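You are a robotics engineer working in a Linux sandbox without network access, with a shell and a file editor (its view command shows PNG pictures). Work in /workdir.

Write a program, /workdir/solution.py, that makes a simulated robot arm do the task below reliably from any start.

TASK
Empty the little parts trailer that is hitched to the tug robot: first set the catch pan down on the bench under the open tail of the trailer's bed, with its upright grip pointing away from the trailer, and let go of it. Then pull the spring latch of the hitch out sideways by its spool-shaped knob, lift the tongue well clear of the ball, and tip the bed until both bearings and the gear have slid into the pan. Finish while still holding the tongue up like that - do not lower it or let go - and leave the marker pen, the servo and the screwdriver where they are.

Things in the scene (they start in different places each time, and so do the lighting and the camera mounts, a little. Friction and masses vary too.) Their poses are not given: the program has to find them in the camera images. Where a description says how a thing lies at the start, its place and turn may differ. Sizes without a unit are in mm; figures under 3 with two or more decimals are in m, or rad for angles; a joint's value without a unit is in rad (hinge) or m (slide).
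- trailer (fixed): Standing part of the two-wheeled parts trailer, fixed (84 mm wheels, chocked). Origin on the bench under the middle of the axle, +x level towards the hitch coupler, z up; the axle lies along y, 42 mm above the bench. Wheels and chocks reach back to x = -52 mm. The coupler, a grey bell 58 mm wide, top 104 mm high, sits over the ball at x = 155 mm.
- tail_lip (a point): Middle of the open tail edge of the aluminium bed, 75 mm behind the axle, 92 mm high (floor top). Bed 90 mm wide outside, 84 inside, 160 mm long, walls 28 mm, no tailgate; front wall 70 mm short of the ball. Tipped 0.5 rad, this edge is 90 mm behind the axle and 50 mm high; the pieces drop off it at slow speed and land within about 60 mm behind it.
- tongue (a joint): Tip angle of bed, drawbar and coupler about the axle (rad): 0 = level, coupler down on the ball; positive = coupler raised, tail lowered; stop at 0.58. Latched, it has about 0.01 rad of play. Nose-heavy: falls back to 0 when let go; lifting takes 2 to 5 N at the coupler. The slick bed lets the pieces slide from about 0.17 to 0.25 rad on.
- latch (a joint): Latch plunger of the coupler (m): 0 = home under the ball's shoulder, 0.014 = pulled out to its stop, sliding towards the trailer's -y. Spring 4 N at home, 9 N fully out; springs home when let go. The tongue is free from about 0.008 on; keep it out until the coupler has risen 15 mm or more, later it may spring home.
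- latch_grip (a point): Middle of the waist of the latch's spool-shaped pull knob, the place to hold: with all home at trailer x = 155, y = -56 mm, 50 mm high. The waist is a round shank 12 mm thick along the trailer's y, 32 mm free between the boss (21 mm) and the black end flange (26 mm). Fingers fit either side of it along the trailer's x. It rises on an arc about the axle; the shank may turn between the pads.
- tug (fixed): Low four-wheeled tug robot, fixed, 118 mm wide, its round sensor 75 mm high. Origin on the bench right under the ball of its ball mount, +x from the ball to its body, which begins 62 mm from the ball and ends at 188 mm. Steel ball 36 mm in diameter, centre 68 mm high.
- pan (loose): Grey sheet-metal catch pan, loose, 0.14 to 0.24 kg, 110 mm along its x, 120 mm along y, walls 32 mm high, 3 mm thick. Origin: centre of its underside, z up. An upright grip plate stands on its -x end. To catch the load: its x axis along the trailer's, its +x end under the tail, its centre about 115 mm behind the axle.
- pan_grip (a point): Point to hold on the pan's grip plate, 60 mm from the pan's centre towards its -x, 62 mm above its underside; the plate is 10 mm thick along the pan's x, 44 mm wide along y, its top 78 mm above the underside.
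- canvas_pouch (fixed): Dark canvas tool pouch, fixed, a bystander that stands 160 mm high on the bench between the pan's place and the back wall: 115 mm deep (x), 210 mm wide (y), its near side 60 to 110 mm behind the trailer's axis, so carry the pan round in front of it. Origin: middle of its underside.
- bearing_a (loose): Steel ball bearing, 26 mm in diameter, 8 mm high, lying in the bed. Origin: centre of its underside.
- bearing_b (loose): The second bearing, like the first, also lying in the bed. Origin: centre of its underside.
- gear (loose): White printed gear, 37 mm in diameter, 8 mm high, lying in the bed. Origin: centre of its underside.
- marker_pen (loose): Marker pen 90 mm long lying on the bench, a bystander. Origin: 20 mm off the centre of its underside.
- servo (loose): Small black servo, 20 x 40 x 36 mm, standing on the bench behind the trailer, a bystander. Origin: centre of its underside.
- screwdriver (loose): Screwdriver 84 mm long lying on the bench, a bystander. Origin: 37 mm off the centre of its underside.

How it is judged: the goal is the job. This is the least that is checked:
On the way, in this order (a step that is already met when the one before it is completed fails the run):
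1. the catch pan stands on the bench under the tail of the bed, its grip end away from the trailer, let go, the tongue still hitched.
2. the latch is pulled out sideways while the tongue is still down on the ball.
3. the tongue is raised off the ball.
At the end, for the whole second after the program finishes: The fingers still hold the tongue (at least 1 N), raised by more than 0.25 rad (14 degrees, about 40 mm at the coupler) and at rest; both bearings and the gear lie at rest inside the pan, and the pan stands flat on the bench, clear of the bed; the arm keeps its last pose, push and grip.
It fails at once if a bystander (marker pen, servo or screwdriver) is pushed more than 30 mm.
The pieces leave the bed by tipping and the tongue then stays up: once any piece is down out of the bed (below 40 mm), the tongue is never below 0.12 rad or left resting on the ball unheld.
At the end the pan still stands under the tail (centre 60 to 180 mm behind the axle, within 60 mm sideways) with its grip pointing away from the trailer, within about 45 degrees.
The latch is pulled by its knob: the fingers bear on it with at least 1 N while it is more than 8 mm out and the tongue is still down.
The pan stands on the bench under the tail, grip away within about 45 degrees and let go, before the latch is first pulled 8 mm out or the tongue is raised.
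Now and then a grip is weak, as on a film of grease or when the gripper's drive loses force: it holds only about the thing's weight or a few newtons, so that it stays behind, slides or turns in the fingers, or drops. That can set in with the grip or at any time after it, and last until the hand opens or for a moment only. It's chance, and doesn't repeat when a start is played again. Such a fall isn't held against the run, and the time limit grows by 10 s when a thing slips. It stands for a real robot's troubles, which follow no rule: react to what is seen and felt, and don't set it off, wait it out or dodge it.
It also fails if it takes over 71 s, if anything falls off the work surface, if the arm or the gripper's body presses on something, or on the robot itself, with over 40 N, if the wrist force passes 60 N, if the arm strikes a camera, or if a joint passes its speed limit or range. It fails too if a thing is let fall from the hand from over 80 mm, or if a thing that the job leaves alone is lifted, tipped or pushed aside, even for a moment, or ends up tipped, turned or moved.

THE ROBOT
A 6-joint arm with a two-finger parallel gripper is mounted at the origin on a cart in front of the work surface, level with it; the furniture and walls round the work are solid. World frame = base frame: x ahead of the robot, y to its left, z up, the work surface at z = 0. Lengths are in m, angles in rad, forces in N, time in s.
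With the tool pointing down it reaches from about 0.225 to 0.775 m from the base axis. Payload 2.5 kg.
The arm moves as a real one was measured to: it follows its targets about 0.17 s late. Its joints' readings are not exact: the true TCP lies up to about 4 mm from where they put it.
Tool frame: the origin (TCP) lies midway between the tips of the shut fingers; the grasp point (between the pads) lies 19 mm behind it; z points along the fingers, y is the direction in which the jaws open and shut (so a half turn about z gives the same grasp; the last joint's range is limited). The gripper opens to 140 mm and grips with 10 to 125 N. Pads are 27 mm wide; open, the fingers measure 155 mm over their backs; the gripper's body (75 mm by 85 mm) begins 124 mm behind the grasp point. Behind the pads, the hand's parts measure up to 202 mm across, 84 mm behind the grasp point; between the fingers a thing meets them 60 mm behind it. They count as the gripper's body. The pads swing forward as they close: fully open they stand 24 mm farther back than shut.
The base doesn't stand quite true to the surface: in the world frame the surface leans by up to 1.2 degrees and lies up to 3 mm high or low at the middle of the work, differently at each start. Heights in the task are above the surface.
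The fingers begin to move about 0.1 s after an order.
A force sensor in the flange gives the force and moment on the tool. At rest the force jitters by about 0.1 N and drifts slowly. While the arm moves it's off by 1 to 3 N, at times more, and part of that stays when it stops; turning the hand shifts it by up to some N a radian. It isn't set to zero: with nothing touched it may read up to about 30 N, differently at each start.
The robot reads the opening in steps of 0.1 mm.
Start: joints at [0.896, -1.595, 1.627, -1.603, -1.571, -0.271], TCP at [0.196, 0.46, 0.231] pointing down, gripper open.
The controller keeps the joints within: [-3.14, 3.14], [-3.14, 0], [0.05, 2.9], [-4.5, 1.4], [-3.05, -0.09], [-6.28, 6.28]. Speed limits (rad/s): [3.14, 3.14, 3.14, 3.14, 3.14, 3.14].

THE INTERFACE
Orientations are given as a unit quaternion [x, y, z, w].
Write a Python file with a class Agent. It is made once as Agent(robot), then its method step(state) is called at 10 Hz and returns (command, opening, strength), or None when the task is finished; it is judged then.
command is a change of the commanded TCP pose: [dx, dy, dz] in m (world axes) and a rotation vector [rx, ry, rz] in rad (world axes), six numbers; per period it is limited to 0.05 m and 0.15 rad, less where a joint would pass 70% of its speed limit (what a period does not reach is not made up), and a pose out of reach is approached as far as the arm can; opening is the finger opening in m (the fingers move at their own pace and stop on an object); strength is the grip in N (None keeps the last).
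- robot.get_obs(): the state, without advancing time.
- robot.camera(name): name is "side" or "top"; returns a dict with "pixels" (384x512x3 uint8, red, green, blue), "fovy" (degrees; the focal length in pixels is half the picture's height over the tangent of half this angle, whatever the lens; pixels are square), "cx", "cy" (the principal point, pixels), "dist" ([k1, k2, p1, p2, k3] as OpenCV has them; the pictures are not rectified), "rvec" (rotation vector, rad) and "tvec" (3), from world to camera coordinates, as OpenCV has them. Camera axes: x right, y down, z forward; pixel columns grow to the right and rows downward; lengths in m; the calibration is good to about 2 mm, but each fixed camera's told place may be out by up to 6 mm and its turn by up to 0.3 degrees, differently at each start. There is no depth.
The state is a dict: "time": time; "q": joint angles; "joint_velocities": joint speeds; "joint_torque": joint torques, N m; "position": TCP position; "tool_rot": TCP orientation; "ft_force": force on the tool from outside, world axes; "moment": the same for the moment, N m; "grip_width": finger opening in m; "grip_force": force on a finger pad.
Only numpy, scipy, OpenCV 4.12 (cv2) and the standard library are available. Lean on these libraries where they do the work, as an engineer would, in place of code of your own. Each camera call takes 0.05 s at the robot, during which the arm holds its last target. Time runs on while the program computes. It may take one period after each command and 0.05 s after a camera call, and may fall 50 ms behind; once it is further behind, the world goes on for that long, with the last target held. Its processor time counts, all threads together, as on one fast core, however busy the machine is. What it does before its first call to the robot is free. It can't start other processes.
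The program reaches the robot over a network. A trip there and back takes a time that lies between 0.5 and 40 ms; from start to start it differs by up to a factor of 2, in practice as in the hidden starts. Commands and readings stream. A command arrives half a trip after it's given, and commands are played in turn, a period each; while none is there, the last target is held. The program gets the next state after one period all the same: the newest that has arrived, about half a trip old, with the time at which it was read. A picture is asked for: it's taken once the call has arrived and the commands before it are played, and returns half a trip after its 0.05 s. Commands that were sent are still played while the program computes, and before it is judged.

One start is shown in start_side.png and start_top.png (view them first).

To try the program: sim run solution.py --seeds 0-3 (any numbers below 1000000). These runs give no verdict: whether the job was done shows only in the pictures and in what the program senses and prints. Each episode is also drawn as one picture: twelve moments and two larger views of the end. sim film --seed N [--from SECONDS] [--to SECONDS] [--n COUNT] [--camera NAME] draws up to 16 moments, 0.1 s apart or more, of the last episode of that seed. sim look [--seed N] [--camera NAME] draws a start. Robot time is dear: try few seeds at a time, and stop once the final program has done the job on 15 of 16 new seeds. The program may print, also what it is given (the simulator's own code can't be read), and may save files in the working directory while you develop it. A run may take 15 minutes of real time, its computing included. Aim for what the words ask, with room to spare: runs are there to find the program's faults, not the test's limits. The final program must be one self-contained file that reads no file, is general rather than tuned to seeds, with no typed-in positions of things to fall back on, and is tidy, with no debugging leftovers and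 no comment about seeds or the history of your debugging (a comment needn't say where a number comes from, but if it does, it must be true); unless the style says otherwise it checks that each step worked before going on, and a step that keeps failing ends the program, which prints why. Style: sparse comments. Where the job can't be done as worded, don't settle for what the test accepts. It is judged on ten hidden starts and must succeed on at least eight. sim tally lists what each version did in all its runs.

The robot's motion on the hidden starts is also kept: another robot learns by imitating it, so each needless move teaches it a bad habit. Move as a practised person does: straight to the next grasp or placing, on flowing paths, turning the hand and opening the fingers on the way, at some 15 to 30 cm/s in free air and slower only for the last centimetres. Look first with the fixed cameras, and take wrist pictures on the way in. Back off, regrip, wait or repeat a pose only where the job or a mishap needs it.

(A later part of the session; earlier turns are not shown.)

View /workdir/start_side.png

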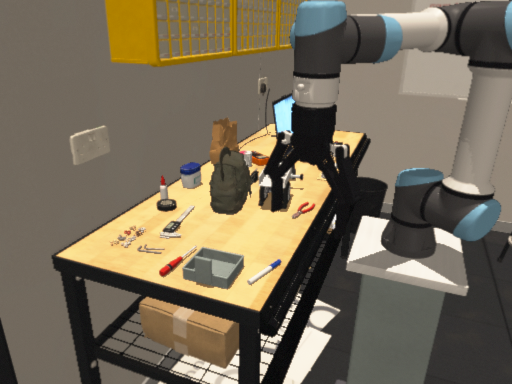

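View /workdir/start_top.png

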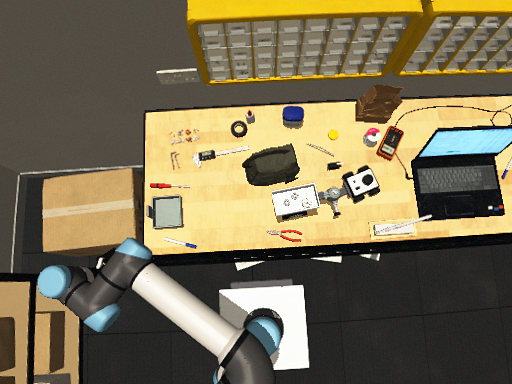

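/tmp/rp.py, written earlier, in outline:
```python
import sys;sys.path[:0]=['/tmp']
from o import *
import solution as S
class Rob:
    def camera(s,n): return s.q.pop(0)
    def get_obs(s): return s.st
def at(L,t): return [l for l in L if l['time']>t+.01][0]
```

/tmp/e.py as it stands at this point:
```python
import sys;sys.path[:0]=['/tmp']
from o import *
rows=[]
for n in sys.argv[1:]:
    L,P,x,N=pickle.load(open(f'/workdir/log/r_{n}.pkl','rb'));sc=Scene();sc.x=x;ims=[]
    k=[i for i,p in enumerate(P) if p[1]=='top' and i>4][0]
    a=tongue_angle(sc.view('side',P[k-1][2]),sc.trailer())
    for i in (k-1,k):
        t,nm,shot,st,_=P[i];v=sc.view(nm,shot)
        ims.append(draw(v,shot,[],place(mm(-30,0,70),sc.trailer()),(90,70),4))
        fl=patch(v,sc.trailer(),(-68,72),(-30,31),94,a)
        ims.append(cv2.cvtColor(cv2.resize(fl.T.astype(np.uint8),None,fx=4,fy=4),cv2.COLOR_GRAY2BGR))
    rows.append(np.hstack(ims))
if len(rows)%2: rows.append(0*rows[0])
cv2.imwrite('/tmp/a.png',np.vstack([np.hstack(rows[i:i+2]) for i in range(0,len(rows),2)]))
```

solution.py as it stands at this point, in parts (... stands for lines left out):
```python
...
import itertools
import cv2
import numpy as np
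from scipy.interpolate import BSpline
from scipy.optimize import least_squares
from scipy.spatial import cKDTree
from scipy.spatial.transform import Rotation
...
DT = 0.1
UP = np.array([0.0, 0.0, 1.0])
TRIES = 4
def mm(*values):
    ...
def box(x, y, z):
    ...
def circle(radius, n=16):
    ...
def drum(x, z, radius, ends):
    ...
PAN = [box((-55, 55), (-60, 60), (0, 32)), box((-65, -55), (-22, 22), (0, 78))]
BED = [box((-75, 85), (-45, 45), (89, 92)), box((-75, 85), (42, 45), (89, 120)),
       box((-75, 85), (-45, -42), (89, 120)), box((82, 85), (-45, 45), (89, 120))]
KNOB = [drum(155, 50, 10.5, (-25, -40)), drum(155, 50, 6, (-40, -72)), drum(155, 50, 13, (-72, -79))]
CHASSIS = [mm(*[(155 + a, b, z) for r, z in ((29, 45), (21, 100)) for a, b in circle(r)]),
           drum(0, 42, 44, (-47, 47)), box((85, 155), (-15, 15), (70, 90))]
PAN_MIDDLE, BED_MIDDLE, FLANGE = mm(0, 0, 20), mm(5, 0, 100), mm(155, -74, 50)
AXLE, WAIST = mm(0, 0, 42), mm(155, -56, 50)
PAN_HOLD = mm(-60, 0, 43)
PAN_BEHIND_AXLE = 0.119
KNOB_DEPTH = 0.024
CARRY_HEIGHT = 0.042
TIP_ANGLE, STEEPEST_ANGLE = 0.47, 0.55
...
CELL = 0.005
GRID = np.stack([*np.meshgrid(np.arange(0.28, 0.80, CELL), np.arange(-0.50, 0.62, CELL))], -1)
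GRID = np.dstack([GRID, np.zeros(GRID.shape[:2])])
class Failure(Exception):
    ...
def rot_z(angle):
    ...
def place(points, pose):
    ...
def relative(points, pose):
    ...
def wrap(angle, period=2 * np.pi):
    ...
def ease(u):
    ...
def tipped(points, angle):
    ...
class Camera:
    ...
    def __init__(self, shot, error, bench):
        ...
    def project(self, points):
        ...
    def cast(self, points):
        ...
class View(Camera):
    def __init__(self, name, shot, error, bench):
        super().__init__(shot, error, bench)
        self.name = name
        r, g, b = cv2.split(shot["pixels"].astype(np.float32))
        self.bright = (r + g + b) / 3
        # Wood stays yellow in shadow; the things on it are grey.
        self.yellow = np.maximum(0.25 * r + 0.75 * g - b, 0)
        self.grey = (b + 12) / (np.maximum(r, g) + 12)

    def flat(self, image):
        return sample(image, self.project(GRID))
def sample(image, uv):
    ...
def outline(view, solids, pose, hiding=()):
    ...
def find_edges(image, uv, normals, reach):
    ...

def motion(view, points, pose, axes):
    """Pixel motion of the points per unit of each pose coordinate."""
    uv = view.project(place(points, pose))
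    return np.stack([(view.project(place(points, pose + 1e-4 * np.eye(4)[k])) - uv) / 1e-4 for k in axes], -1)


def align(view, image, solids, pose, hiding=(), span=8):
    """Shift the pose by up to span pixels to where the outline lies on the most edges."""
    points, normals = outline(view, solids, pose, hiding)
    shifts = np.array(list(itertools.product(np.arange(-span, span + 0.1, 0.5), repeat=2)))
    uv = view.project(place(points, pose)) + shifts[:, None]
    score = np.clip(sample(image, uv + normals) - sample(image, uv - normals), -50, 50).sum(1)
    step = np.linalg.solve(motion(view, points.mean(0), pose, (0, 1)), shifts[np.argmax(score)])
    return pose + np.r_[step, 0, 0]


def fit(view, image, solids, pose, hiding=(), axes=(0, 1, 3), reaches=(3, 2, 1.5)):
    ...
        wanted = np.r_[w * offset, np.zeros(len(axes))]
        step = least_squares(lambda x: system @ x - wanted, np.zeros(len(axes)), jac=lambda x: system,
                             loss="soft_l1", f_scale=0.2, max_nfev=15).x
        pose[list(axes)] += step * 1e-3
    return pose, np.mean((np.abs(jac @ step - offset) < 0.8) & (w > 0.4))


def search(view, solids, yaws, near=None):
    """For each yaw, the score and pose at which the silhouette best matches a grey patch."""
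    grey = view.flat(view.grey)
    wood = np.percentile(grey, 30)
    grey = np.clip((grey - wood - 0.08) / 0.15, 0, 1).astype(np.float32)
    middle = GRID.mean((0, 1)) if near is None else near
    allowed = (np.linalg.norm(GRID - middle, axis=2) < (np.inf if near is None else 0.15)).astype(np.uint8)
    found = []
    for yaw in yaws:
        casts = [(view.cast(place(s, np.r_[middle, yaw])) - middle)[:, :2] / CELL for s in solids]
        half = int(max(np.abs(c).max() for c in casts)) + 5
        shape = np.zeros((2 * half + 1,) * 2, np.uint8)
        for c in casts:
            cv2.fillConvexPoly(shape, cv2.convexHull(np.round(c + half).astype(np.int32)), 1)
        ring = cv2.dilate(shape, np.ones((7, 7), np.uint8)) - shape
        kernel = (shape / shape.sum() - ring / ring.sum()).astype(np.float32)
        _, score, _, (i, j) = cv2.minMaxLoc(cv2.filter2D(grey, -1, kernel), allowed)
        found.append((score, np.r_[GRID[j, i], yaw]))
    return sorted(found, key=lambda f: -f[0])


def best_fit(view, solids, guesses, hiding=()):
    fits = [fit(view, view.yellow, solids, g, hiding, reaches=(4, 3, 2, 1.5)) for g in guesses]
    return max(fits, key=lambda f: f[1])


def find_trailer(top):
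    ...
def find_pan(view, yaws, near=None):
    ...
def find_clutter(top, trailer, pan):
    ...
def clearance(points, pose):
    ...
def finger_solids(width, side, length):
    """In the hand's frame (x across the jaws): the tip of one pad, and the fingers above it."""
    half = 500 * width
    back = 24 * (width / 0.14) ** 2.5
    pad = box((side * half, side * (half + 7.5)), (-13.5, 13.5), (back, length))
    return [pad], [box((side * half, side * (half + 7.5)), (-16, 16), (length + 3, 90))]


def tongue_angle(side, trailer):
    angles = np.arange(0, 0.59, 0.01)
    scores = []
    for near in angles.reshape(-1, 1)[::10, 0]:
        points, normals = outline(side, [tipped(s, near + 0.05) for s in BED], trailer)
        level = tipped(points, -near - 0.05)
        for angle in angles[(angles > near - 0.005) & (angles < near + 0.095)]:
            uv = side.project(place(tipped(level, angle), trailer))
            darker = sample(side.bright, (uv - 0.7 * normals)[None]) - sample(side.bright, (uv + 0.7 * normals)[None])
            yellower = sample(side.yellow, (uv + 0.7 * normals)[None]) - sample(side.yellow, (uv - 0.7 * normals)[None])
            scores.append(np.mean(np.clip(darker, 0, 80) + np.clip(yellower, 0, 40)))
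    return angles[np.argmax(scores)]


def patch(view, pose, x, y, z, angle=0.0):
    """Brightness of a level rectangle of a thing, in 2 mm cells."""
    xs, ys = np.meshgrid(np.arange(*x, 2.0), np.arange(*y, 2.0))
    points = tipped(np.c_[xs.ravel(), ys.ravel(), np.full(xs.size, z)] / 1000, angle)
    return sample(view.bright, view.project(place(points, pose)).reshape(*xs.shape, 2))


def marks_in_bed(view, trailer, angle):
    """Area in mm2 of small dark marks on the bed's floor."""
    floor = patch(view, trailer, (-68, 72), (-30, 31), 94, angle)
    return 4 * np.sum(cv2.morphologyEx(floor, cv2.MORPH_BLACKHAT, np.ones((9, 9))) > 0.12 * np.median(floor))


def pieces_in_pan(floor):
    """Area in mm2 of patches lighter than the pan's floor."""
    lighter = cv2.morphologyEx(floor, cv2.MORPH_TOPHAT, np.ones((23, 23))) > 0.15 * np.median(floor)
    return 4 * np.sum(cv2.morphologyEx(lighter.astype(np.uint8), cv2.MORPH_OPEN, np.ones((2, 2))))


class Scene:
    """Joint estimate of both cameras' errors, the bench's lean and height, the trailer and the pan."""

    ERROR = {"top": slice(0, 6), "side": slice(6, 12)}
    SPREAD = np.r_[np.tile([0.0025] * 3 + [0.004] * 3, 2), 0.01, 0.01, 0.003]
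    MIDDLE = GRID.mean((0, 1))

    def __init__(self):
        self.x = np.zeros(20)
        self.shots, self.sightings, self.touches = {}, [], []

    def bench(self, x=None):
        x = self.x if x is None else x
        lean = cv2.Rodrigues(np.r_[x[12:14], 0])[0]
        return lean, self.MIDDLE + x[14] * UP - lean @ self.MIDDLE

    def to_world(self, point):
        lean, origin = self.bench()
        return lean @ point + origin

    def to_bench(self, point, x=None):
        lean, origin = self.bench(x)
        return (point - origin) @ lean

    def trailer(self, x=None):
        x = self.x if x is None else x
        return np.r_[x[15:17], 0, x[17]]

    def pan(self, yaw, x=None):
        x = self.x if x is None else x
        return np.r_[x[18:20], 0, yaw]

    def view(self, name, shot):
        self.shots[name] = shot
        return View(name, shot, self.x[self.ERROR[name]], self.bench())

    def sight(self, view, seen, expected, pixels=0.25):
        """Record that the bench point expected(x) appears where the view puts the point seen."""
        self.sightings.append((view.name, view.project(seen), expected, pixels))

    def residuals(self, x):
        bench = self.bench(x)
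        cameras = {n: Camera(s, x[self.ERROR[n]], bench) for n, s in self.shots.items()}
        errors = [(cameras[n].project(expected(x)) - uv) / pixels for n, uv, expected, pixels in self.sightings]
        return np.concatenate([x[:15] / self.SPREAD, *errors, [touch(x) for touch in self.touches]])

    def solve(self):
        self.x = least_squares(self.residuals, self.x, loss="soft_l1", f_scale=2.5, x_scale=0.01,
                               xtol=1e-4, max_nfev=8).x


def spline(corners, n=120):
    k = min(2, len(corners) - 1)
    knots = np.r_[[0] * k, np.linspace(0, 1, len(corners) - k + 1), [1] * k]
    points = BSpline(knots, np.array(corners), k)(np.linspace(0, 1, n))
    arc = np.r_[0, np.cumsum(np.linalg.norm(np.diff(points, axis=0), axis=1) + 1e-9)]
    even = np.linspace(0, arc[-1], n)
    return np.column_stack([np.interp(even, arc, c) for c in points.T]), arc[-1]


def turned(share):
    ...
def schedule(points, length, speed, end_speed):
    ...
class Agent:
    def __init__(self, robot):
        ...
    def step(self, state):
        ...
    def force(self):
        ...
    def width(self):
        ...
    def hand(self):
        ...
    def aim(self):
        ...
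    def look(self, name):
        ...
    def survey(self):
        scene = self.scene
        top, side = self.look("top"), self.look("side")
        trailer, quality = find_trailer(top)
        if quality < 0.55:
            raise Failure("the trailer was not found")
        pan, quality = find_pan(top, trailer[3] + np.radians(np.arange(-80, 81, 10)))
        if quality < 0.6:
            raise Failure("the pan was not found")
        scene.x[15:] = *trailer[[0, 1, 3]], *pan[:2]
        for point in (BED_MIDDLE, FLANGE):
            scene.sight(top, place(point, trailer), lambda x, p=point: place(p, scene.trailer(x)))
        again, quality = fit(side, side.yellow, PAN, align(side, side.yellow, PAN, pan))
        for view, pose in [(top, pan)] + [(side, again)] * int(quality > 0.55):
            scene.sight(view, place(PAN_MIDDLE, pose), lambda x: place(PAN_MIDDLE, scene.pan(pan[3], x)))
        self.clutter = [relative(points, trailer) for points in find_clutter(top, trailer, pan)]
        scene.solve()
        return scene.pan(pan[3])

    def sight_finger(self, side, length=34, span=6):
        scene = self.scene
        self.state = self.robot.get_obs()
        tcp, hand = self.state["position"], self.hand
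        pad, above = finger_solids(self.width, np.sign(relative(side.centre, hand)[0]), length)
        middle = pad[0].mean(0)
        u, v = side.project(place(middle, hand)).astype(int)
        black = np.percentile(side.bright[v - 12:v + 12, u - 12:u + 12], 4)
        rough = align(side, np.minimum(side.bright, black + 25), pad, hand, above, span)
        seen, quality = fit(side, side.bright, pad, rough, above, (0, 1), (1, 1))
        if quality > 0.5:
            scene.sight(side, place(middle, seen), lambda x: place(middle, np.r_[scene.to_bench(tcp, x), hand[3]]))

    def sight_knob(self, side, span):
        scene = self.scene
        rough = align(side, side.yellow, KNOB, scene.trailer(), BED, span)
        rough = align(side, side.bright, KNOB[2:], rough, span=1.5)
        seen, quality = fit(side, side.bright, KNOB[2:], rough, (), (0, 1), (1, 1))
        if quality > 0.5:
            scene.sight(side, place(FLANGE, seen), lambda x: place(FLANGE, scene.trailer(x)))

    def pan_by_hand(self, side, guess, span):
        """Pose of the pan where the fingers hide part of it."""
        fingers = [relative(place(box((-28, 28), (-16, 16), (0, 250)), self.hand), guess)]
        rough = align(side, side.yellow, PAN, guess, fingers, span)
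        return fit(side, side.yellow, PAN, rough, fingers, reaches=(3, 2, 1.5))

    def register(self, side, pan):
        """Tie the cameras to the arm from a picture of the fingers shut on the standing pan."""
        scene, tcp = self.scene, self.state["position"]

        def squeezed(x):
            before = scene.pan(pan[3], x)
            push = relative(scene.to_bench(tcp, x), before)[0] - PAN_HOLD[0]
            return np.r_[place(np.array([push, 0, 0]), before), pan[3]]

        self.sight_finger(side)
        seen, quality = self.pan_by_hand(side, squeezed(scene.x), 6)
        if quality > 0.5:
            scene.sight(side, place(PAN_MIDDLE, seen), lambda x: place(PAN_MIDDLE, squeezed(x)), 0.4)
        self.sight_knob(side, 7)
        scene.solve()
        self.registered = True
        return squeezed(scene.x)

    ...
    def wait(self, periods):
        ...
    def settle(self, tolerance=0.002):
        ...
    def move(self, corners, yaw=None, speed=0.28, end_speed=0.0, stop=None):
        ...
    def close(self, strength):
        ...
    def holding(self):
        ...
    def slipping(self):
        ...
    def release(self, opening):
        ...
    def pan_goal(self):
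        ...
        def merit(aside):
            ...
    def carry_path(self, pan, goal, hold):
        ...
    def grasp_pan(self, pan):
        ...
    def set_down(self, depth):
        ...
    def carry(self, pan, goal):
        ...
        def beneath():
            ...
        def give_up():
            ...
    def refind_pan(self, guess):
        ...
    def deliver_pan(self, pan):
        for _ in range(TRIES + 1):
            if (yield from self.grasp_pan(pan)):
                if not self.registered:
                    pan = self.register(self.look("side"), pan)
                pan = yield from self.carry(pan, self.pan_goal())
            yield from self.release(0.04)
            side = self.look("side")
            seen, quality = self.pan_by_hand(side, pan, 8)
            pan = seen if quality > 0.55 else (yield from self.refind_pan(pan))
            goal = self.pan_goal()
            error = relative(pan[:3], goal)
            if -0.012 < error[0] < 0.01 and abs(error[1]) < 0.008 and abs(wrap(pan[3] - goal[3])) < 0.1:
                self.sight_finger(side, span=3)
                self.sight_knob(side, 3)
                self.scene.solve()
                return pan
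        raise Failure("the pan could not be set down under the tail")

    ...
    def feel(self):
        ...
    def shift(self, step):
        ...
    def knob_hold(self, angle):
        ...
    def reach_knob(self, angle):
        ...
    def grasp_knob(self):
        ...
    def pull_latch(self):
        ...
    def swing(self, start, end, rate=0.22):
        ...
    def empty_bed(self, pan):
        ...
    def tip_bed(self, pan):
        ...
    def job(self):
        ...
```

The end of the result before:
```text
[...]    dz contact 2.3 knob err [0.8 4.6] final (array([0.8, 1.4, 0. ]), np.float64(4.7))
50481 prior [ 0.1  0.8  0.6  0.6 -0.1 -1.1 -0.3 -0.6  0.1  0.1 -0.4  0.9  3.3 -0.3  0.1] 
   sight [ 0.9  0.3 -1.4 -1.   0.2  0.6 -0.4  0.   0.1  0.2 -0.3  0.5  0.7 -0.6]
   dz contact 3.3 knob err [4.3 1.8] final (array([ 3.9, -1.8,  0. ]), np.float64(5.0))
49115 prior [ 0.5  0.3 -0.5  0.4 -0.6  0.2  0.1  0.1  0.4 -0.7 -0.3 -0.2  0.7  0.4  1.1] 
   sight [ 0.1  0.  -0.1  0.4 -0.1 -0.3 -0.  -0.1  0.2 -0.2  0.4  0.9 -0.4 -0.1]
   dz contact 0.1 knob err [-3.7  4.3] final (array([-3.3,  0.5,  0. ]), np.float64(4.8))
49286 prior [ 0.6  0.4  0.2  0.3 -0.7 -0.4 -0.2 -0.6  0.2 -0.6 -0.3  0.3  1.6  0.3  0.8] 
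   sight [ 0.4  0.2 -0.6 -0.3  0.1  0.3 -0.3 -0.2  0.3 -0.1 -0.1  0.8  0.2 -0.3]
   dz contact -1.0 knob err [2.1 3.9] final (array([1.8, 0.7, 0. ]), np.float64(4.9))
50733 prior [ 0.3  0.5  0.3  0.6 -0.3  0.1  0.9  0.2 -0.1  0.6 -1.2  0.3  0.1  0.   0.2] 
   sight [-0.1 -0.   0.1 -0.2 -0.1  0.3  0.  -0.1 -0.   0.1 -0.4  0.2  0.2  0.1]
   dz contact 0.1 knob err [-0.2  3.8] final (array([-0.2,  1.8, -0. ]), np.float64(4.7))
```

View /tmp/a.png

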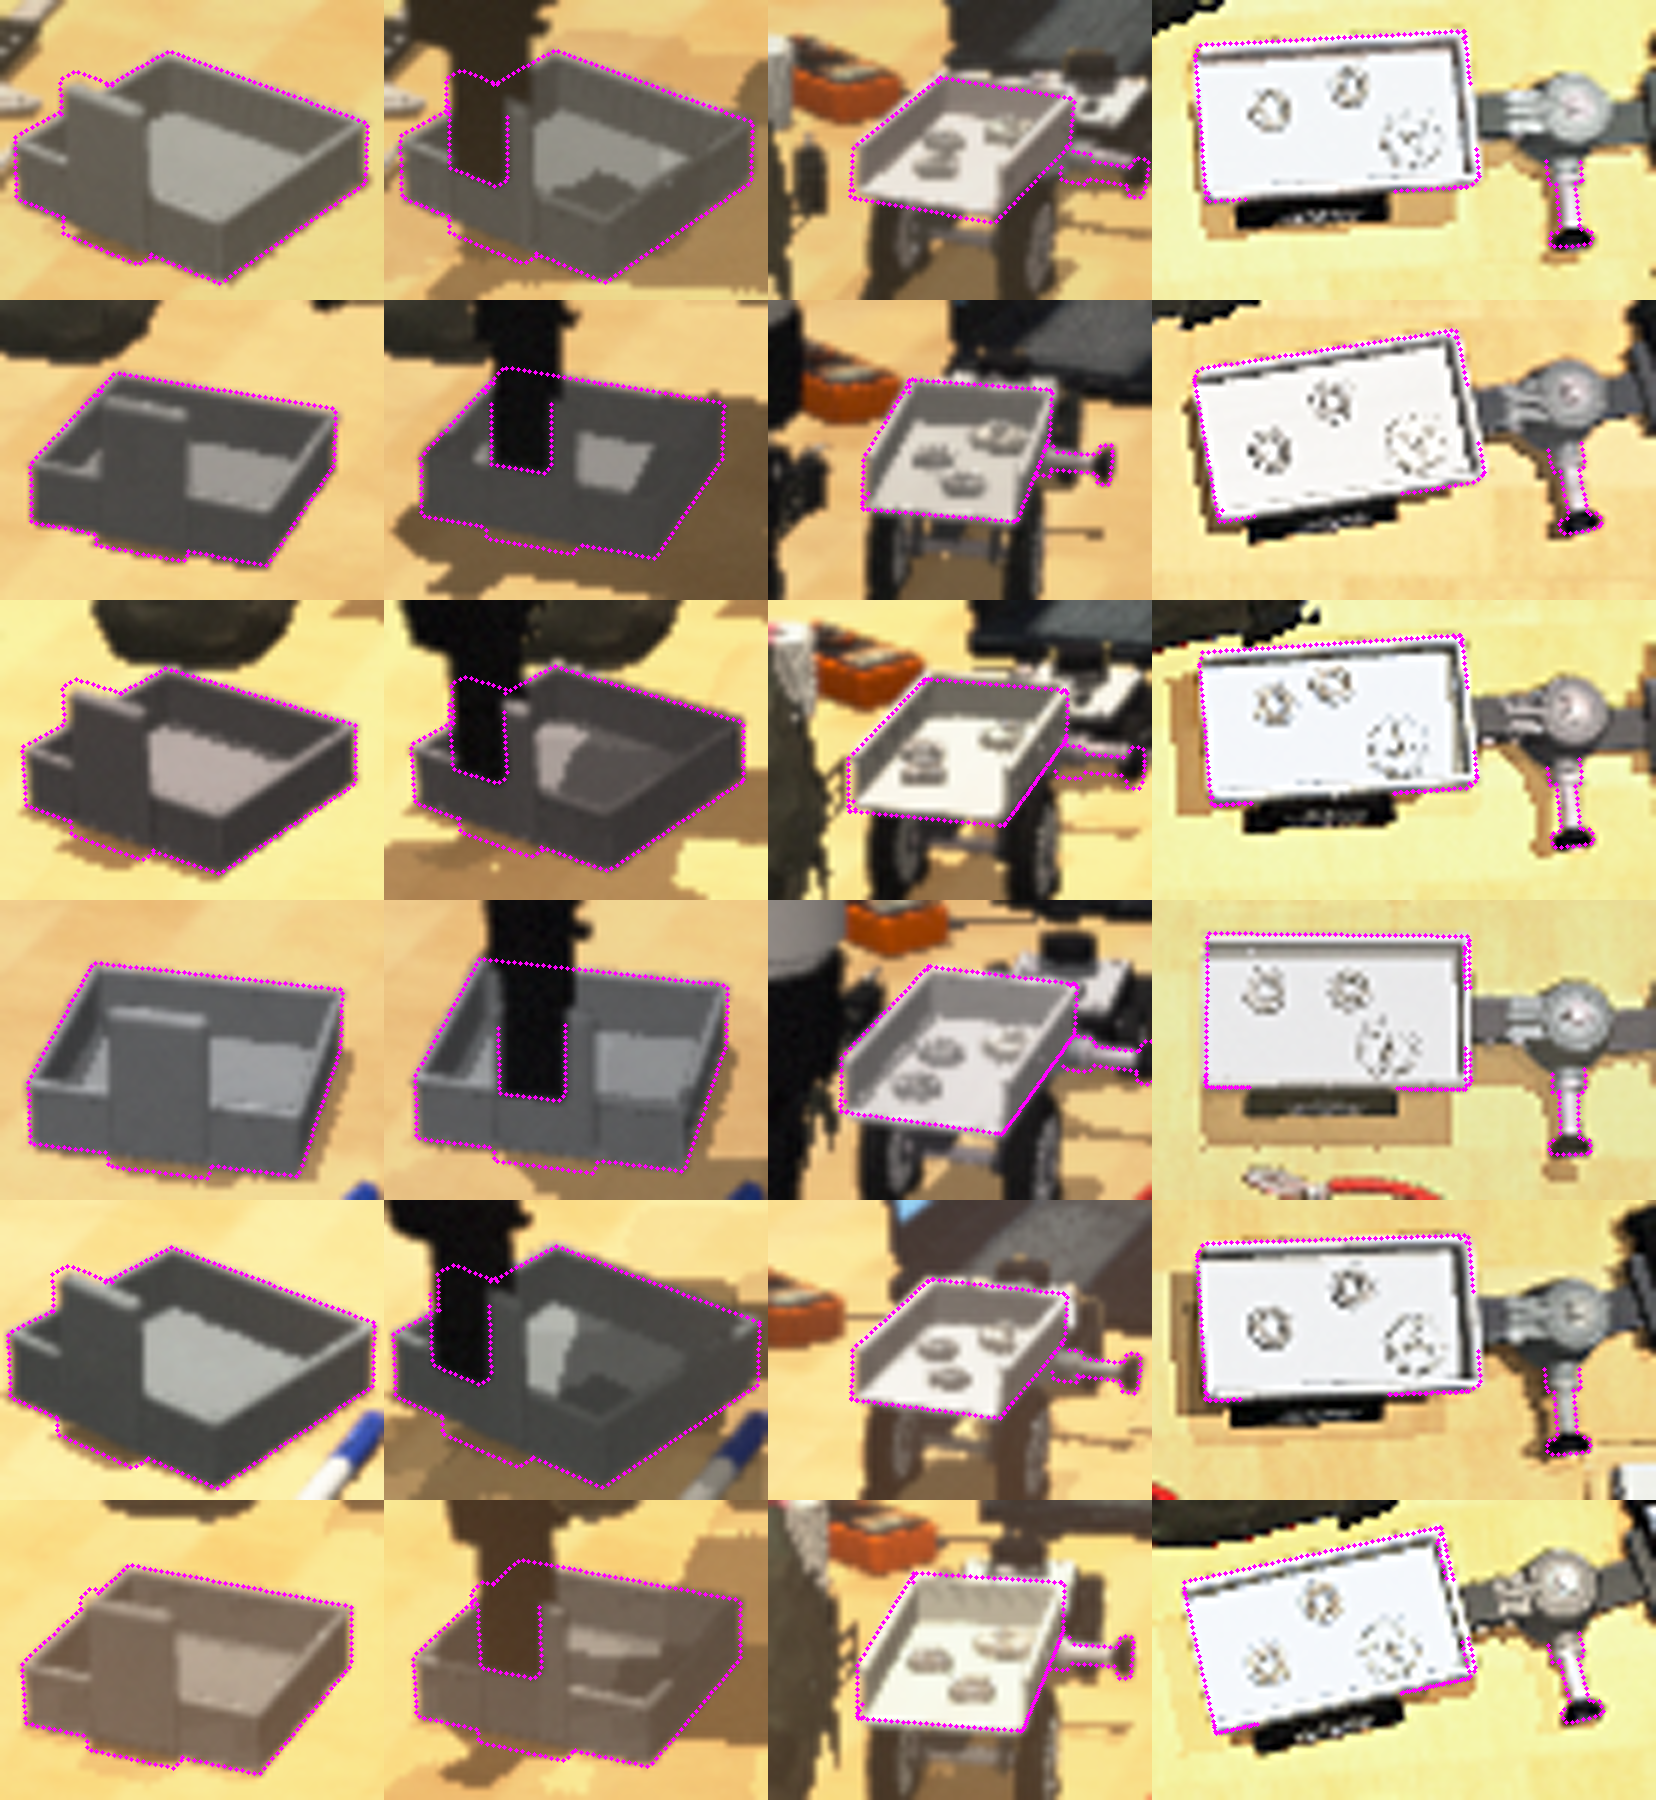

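```bash
cd /workdir; cat > /tmp/r2.py <<'E'
import sys;sys.path[:0]=['/tmp']
from rp import *
np.set_printoptions(precision=2)
rows=[]
for n in sys.argv[1:]:
    L,P,N,r,a,sc,pan,picked=replay(n)
    told=Camera(P[1][2],np.zeros(6),(np.eye(3),np.zeros(3)))
    out=[];ims=[]
    sides=[p for p in P if p[1]=='side']
    kn=[i for i,p in enumerate(sides) if p[3]['position'][1]<sc.trailer()[1]-.1]
    kn=kn[0] if kn else 3
    for p,ln in((sides[1],34),(sides[kn-1],34),(sides[kn],20)):
        st=p[3] if p is sides[1] else at(L,p[0]); 
        if p is sides[kn-1] or p is sides[kn]: st=[l for l in L if abs(l['time']-p[0])<1e-6][0]; nx=at(L,p[0]); st=dict(nx,position=.3*st['position']+.7*nx['position'])
        r.st=st;k=len(sc.sightings);v=sc.view('side',p[2]);a.sight_finger(v,ln,3)
        pad,ab=finger_solids(a.width,-1 if relative(v.centre,a.hand)[0]<0 else 1,ln)
        if len(sc.sightings)>k:
            s=sc.sightings[-1];out.append(s[1]-told.project(sc.to_world(s[2](sc.x))))
            sc.solve()
        else: out.append(np.full(2,np.nan))
        v=sc.view('side',p[2])
        ims.append(draw(v,p[2],[(pad,a.hand,ab)],a.hand[:3]+.02*UP,(30,24),12))
    fl=[s for s in sc.sightings if s[0]=='side'][3]
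    e=''
    if 'truth' in N:
        t=sc.to_bench(N['truth']);tr=sc.trailer();d=t-place(WAIST,tr);d[2]=0
        e=fl[1]-told.project(sc.to_world(place(FLANGE,tr)+d)), (d@rot_z(tr[3]))*1e3
    print(n,picked,*out,'flange',e)
    rows.append(np.hstack(ims))
cv2.imwrite('/tmp/a.png',np.vstack(rows))
E
python3 /tmp/r2.py 49340 50481 49115 49286 50733 51448 48282
```

View /tmp/a.png

```text
49340 [0.45 0.19 0.04] [-0.27 -2.01] [ 0.52 -2.32] [ 1.23 -2.24] flange (array([ 1.1, -1.9]), array([0.84, 1.64, 0.  ]))
50481 [0.53 0.21 0.04] [-0.34 -0.52] [ 0.43 -0.62] [ 0.44 -0.29] flange (array([-0.53,  0.13]), array([ 4.01, -0.98,  0.  ]))
49115 [0.41 0.3  0.04] [-1.19 -0.64] [ 0.24 -1.06] [ 0.81 -0.95] flange (array([ 0.81, -1.14]), array([-3.27,  0.69,  0.  ]))
49286 [0.46 0.29 0.04] [-1.5  -0.36] [-0.33 -0.47] [-0.2  -0.76] flange (array([-0.32, -0.32]), array([1.99, 0.93, 0.  ]))
50733 [0.49 0.26 0.04] [ 1.05 -2.84] [ 1.21 -3.03] [ 1.65 -2.76] flange (array([ 1.72, -2.64]), array([-0.09,  2.03,  0.  ]))
51448 [0.46 0.31 0.04] [-0.67  2.78] [-0.2   2.35] [0.62 2.27] flange 
48282 [0.46 0.21 0.04] [ 0.49 -0.84] [ 0.31 -0.73] [ 1.25 -0.69] flange
```

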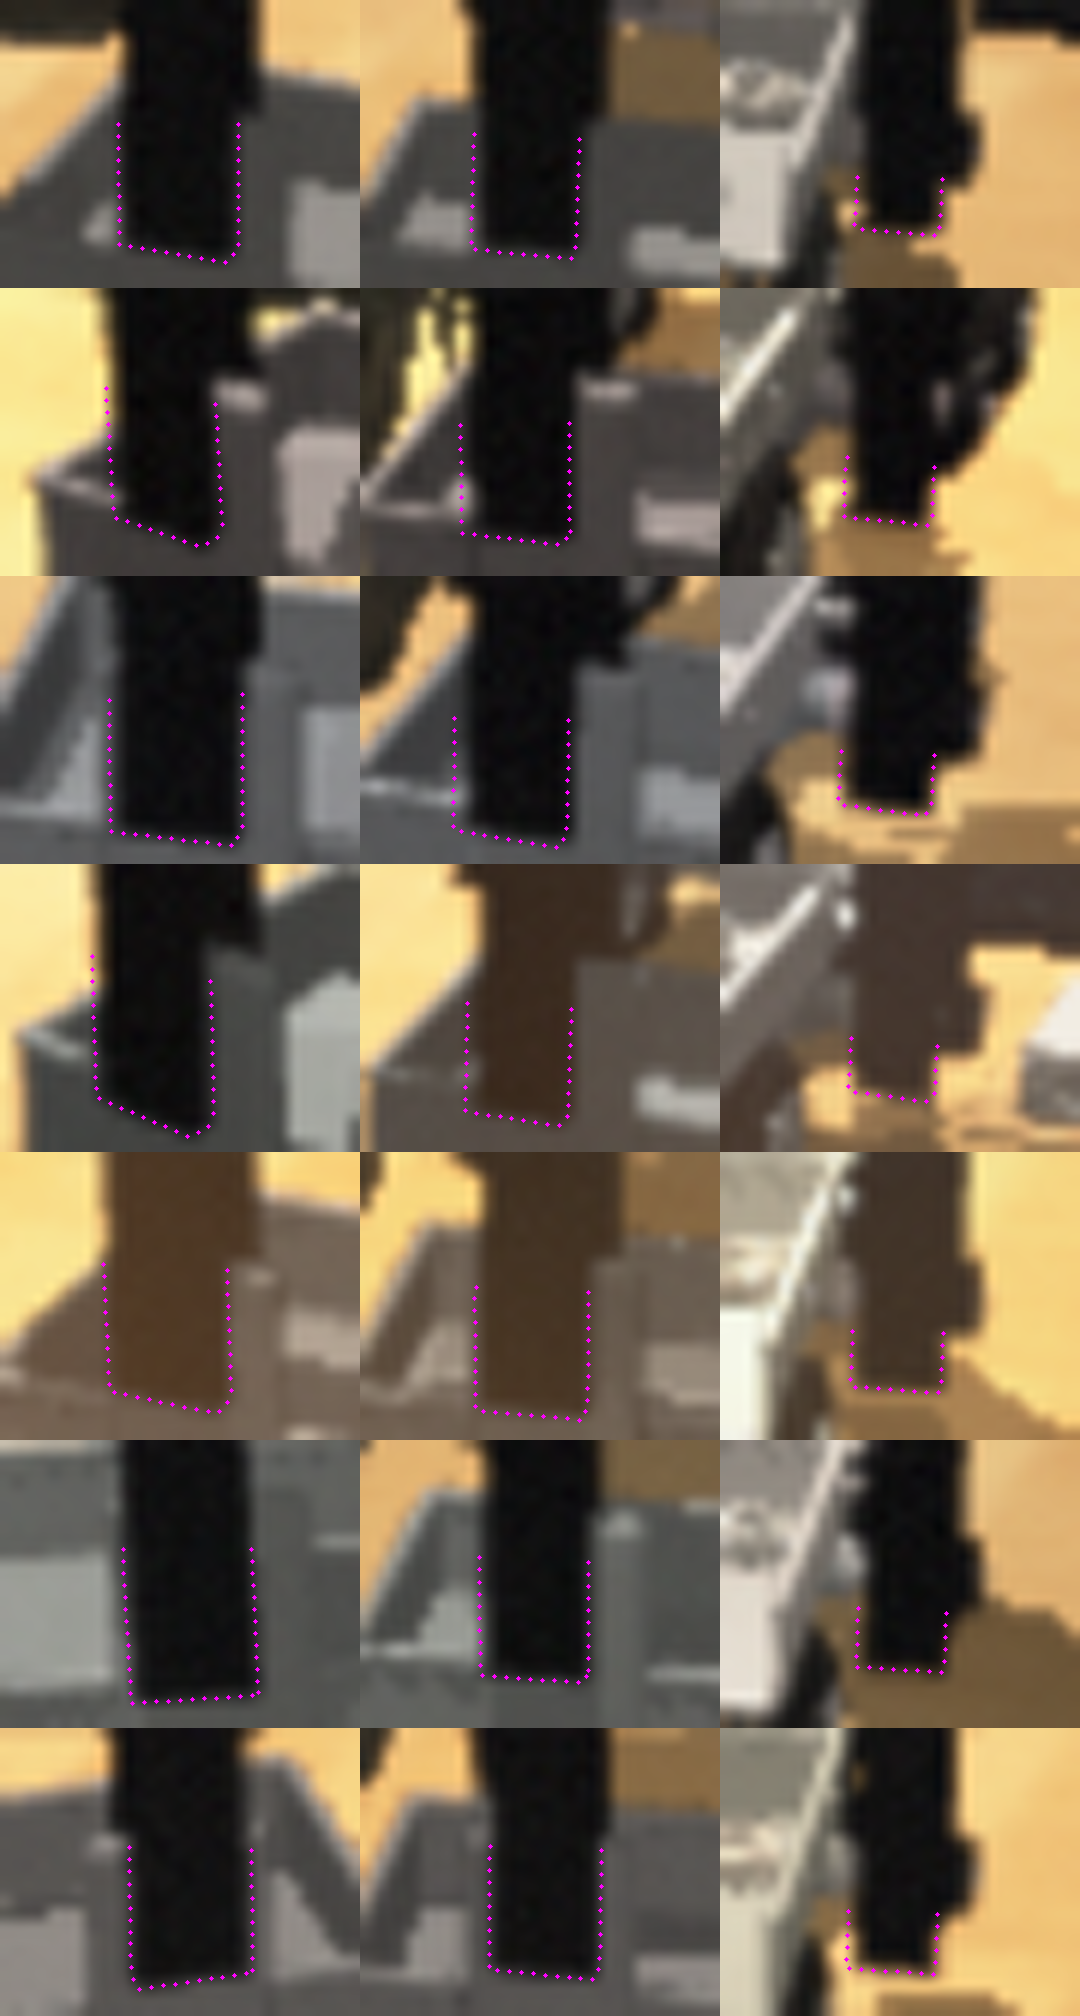

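```bash
cd /workdir; python3 - <<'E'
s=open('solution.py').read()
def rep(a,b,n=1):
    global s
    assert s.count(a)==n,(a,s.count(a))
    s=s.replace(a,b)
def between(a,b,new):
    global s
    i=s.index(a);j=s.index(b,i);s=s[:i]+new+s[j:]
rep('''        self.grey = (b + 12) / (np.maximum(r, g) + 12)
''','''        self.grey = (b + 12) / (np.maximum(r, g) + 12)
        # Low only on light metal, whether it is seen against wood or against something dark.
        self.dull = self.yellow - 0.5 * self.bright
''')
between('def align(','def search(','''def align(view, parts, pose, span):
    """Shift the pose by up to span pixels to where the outline lies on the most edges.

    A part is (image, solids, solids that hide them); the image rises outwards across their outline.
    """
    shifts = np.array(list(itertools.product(np.arange(-span, span + 0.1, 0.5), repeat=2)))
    score = 0
    for image, solids, hiding in parts:
        points, normals = outline(view, solids, pose, hiding)
        if len(points):
            uv = view.project(place(points, pose)) + shifts[:, None]
            score += np.clip(sample(image, uv + normals) - sample(image, uv - normals), -50, 50).sum(1)
    middle = np.vstack(parts[0][1]).mean(0)
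    return pose + np.r_[np.linalg.solve(motion(view, middle, pose, (0, 1)), shifts[np.argmax(score)]), 0, 0]


def fit(view, parts, pose, axes=(0, 1, 3), reaches=(3, 2, 1.5)):
    """Refine the pose; also returns the share of the outline that lies on an edge."""
    pose = np.array(pose, float)
    for reach in reaches:
        rows = []
        for image, solids, hiding in parts:
            points, normals = outline(view, solids, pose, hiding)
            if len(points):
                offset, height = find_edges(image, view.project(place(points, pose)), normals, reach)
                jac = np.einsum("nik,ni->nk", motion(view, points, pose, axes), normals) * 1e-3
                rows.append((jac, offset, np.clip((height - 5) / 25, 0, 1)))
        if not rows:
            return pose, 0.0
        jac, offset, w = map(np.concatenate, zip(*rows))
        system = np.vstack([w[:, None] * jac, 1e-2 * np.eye(len(axes))])
        wanted = np.r_[w * offset, np.zeros(len(axes))]
        step = least_squares(lambda x: system @ x - wanted, np.zeros(len(axes)), jac=lambda x: system,
                             loss="soft_l1", f_scale=0.2, max_nfev=15).x
        pose[list(axes)] += step * 1e-3
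    return pose, np.mean((np.abs(jac @ step - offset) < 0.8) & (w > 0.4))


''')
rep('fit(view, view.yellow, solids, g, hiding, reaches','fit(view, [(view.yellow, solids, hiding)], g, reaches')
between('def tongue_angle','def patch','''def tongue_angle(side, trailer):
    scores = {}
    for middle in np.arange(0.05, 0.6, 0.1):
        points, normals = outline(side, [tipped(s, middle) for s in BED], trailer)
        for angle in middle + np.arange(-5, 5) / 100:
            uv = side.project(place(tipped(points, angle - middle), trailer))[None]
            rise = sample(side.dull, uv + 0.7 * normals) - sample(side.dull, uv - 0.7 * normals)
            scores[angle] = np.clip(rise, 0, 70).mean()
    return max(scores, key=scores.get)


''')
between('def marks_in_bed','class Scene','''def marks(image, operation, size):
    """Cells that stand out from their surroundings in spots smaller than the size."""
    padded = cv2.copyMakeBorder(image, size, size, size, size, cv2.BORDER_REPLICATE)
    contrast = cv2.morphologyEx(padded, operation, np.ones((size, size)))[size:-size, size:-size]
    return contrast > 0.12 * np.median(image)


def load_in_bed(view, trailer, angle):
    """Area in mm2 of small dark marks on the bed's floor."""
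    return 4 * marks(patch(view, trailer, (-68, 66), (-30, 31), 94, angle), cv2.MORPH_BLACKHAT, 9).sum()


def load_in_pan(floor):
    """Area in mm2 of small light marks on the pan's floor."""
    return 4 * marks(cv2.GaussianBlur(floor, (0, 0), 1), cv2.MORPH_TOPHAT, 21).sum()


''')
between('class Scene','def spline','''class Scene:
    """Joint estimate of both cameras' errors, the bench's pose, the trailer and the pan's first place.

    The twist is a small turn between the cameras' world and the one that the arm's readings span.
    """

    ERROR = {"top": slice(0, 6), "side": slice(6, 12)}
    LEAN, HEIGHT, TWIST, TRAILER, PAN = slice(12, 14), 14, 15, slice(16, 19), slice(19, 21)
    SPREAD = np.r_[np.tile([0.0025] * 3 + [0.004] * 3, 2), 0.008, 0.008, 0.003, 0.008]
    MIDDLE = GRID.mean((0, 1))

    def __init__(self):
        self.x = np.zeros(21)
        self.shots, self.sightings = {}, []

    def bench(self, x=None, for_arm=True):
        x = self.x if x is None else x
        turn = cv2.Rodrigues(np.r_[x[self.LEAN], x[self.TWIST] * for_arm])[0]
        return turn, self.MIDDLE + x[self.HEIGHT] * UP - turn @ self.MIDDLE

    def to_world(self, point):
        turn, origin = self.bench()
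        return turn @ point + origin

    def to_bench(self, point, x=None):
        turn, origin = self.bench(x)
        return (point - origin) @ turn

    def trailer(self, x=None):
        return np.insert((self.x if x is None else x)[self.TRAILER], 2, 0)

    def pan(self, yaw, x=None):
        return np.r_[(self.x if x is None else x)[self.PAN], 0, yaw]

    def view(self, name, shot):
        self.shots[name] = shot
        return View(name, shot, self.x[self.ERROR[name]], self.bench(for_arm=False))

    def sight(self, view, seen, expected, pixels=0.25):
        """Record that the bench point expected(x) appears where the view puts the point seen."""
        self.sightings.append((view.name, view.project(seen), expected, pixels))

    def residuals(self, x):
        bench = self.bench(x, for_arm=False)
        cameras = {n: Camera(s, x[self.ERROR[n]], bench) for n, s in self.shots.items()}
        errors = [(cameras[n].project(expected(x)) - uv) / pixels for n, uv, expected, pixels in self.sightings]
        return np.concatenate([x[:len(self.SPREAD)] / self.SPREAD, *errors])

    def solve(self):
        self.x = least_squares(self.residuals, self.x, loss="soft_l1", f_scale=2.5, x_scale=0.01,
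                               ftol=0.02, max_nfev=6).x


''')
rep('scene.x[15:] = *trailer[[0, 1, 3]], *pan[:2]','scene.x[scene.TRAILER], scene.x[scene.PAN] = trailer[[0, 1, 3]], pan[:2]')
rep('''        again, quality = fit(side, side.yellow, PAN, align(side, side.yellow, PAN, pan))
''','''        parts = [(side.yellow, PAN, ())]
        again, quality = fit(side, parts, align(side, parts, pan, 9))
''')
between('        rough = align(side, np.minimum','        if quality > 0.5:','''        rough = align(side, [(np.minimum(side.bright, black + 25), pad, above)], hand, span)
        seen, quality = fit(side, [(side.bright, pad, above)], rough, (0, 1), (1, 1))
''')
between('    def sight_knob','    def register','''    def hand_shape(self, pose):
        """The fingers as a solid in the frame of the pose."""
        return [relative(place(box((-28, 28), (-18, 18), (0, 250)), self.hand), pose)]

    def sight_trailer(self, side, span):
        scene = self.scene
        hand = self.hand_shape(scene.trailer())
        bed = [(side.dull, BED, KNOB + hand)]
        knob = [(side.dull, KNOB[:2], BED + KNOB[2:] + hand), (np.maximum(side.bright, 70), KNOB[2:], hand)]
        rough = align(side, bed + knob, scene.trailer(), span)
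        for parts, point in ((bed, BED_MIDDLE), (knob, FLANGE)):
            seen, quality = fit(side, parts, rough, (0, 1), (1.5, 1))
            if quality > 0.4:
                scene.sight(side, place(point, seen), lambda x, p=point: place(p, scene.trailer(x)), 0.3)

    def pan_by_hand(self, side, guess, span):
        """Pose of the pan where the fingers hide part of it."""
        parts = [(side.yellow, PAN, self.hand_shape(guess))]
        return fit(side, parts, align(side, parts, guess, span))

''')
rep('self.sight_knob(side, 7)','self.sight_trailer(side, 7)')
rep('self.sight_knob(side, 3)','self.sight_trailer(side, 3)')
open('solution.py','w').write(s)
E
cat > /tmp/r3.py <<'E'
import sys;sys.path[:0]=['/tmp']
from rp import *
np.set_printoptions(precision=1)
rows=[]
for n in sys.argv[1:]:
    L,P,N,r,a,sc,pan,picked=replay(n)
    def rep(tag):
        c=[l for l in L if l['time']<P[3][0] and l['grip_width']<.012][-1]
        print('  ',tag,'dz %.1f'%((sc.to_bench(c['position'])[2]-sc.to_bench(picked)[2])*1e3),'knob',relative(sc.to_bench(N['truth']),sc.trailer())[:2]*1e3-[155,-56] if 'truth' in N else '', 'bench',sc.x[12:16]*1e3)
    print(n,sc.residuals(sc.x)[16:]);rep('pick')
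    if 'truth' not in N: continue
    sides=[p for p in P if p[1]=='side']
    kn=[i for i,p in enumerate(sides) if p[3]['position'][1]<sc.trailer()[1]-.1][0]
    for p,ln in((sides[kn-1],34),(sides[kn],20)):
        st=p[3]; nx=at(L,p[0]); r.st=dict(nx,position=.3*st['position']+.7*nx['position'])
        v=sc.view('side',p[2]);a.sight_finger(v,ln,3)
        if ln==34:a.sight_trailer(v,3)
        sc.solve();rep(ln)
    print('  ',sc.residuals(sc.x)[16:])
    v=sc.view('side',sides[1][2]);print('   level: angle',tongue_angle(v,sc.trailer()),load_in_bed(v,sc.trailer(),0),load_in_bed(sc.view('top',P[0][2]),sc.trailer(),0),'pan empty',load_in_pan(patch(sc.view('top',P[0][2]),sc.pan(pan[3]),(-50,32),(-54,55),6)))
    for i,p in enumerate(P):
        if p[1]=='top' and i>4 and i<12:
            sv,tv=sc.view('side',P[i-1][2]),sc.view('top',p[2]);an=tongue_angle(sv,sc.trailer())
            print('   end',round(an,2),load_in_bed(sv,sc.trailer(),an),load_in_bed(tv,sc.trailer(),an),load_in_pan(patch(tv,a.pan_goal(),(-50,32),(-54,55),6)),end='')
    print()
E
python3 /tmp/r3.py 51819 49340 50481 49115 49286 50733 51448 48282
```

```text
51819 [-0.4 -0.4  0.2 -0.2  0.1  0.5 -0.2 -0.1  0.  -0.3 -0.4  0.4  0.5 -0.4  0.3  0.7]
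   pick dz 0.3 knob  bench [-1.7  2.2  2.3 -2. ]
49340 [-0.1 -0.2 -0.   0.2 -0.2  0.1 -0.  -0.8  0.1  0.9 -0.   0.7  0.7 -0.7 -0.8 -0.2]
   pick dz 1.3 knob [-0.3  4.5] bench [-0.6  0.4 -1.1 -0.5]
   34 dz 1.7 knob [0.2 0.8] bench [ 1.4 -1.3 -2.   5.9]
   20 dz 2.1 knob [ 0.2 -0.2] bench [ 3.2 -1.2 -2.4  7.5]
   [ 0.3 -0.7 -0.4  0.5 -0.1  0.2 -0.3 -0.4  0.4 -1.   0.2  0.4  0.3 -1.  -0.4 -0.2 -0.3  0.8  0.6  1.6 -0.3 -0.4 -0.3  0.8]
   level: angle 0.030000000000000002 904 1292 pan empty 0
   end 0.47 8 0 3264   end 0.47 0 0 3256   end 0.54 0 0 3632
50481 [ 0.2 -0.1 -0.5 -0.2  0.1  0.3 -0.2  0.   0.1 -0.  -0.3  0.6  0.3 -0.1  0.2 -0.5]
   pick dz -0.7 knob [2.9 4.4] bench [12.1 -1.6  1.4  0.4]
   34 dz -0.4 knob [2.2 0.3] bench [14.  -1.5  0.6  6.6]
   20 dz -0.4 knob [2.4 1.1] bench [14.  -1.6  0.6  4.9]
   [ 0.3 -0.2 -0.7 -0.2  0.2  0.4 -0.3  0.1  0.9 -0.6 -0.2  0.5  0.3  0.   0.4 -0.2 -1.1  0.7  0.2 -0.1 -0.3 -0.2  0.1  0. ]
   level: angle 0.010000000000000002 1252 1124 pan empty 28
   end 0.47 0 12 2820   end 0.47 0 12 2840   end 0.59 0 16 2848
49115 [-0.1 -0.1 -0.   0.6  0.  -0.3 -0.1  0.   0.2 -0.2  0.4  1.   0.5 -1.  -1.   0.4]
   pick dz -0.3 knob [-3.6  2.9] bench [4.8 6.3 3.3 3.6]
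   34 dz 0.0 knob [-3.6 -2.3] bench [ 6.2  8.3  2.1 12.3]
   20 dz 0.2 knob [-3.2 -0.4] bench [7.2 8.  1.8 8.6]
   [-0.  -0.1 -0.2  0.6  0.1 -0.4 -0.1  0.2  1.1 -1.2  0.4  0.9  0.7 -1.  -0.6  0.4 -1.5  0.6  0.1 -0.8 -0.6  0.5  0.3  0.6]
   level: angle 0.020000000000000004 1108 1276 pan empty 172
   end 0.47 0 0 5144   end 0.48 0 0 5096   end 0.55 0 20 4004
49286 [ 0.3  0.7 -0.3 -0.6 -0.1  0.  -0.1 -0.2  0.3 -0.1 -0.2  0.9 -1.   0.4  0.9 -0.7]
   pick dz -2.0 knob [0.9 1.8] bench [12.6 -0.1  3.   3.7]
   34 dz -1.2 knob [-0.1 -1.1] bench [14.5 -3.1  2.7  6.6]
   20 dz -0.7 knob [0.1 0.3] bench [16.  -3.3  2.3  4.2]
   [ 0.4  1.4 -0.3 -1.1 -0.2 -0.1  0.  -0.3  0.7 -0.6 -0.1  0.9 -0.1  0.4  0.9 -0.6 -0.9 -0.3 -2.3  0.7  0.8 -0.6  0.4  1. ]
   level: angle 0.010000000000000002 1196 1448 pan empty 0
   end 0.47 0 0 2092   end 0.47 0 0 2100   end 0.55 0 16 2160
50733 [-0.3 -0.3  0.1 -0.   0.1  0.5 -0.1  0.  -0.   0.1 -0.5  0.3  0.6 -1.1 -0.1  0.9]
   pick dz -0.4 knob [0.2 4.2] bench [-1.8  2.3  0.7 -1.2]
   34 dz -0.4 knob [0.6 2.5] bench [-1.4  3.5  0.   0.9]
   20 dz -0.2 knob [0.2 0.4] bench [-0.2  3.4 -0.3  5.2]
   [-0.3 -1.  -0.2  0.2  0.4  0.8 -0.4  0.2  0.1 -0.8 -0.5  0.2 -0.4 -1.4 -0.3  0.6  0.1  0.7  2.9 -0.4 -0.4  0.6 -0.4  0.5]
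   level: angle 0.020000000000000004 700 1136 pan empty 56
   end 0.47 0 0 3992   end 0.47 0 0 4036
51448 [ 0.  -0.1 -0.2 -0.2  0.   0.5 -0.1 -0.3  0.1 -0.5 -0.3  1.  -0.1 -0.2  0.5 -0.1]
   pick dz -1.0 knob  bench [ 9.2 -0.7  4.   2.7]
48282 [-0.2 -0.4  0.1  0.1  0.2  0.2 -0.   0.1 -0.  -0.  -0.3  0.1  0.6 -0.6 -0.3  0.5]
   pick dz -0.0 knob  bench [-2.6  1.6  0.9 -0.8]
```

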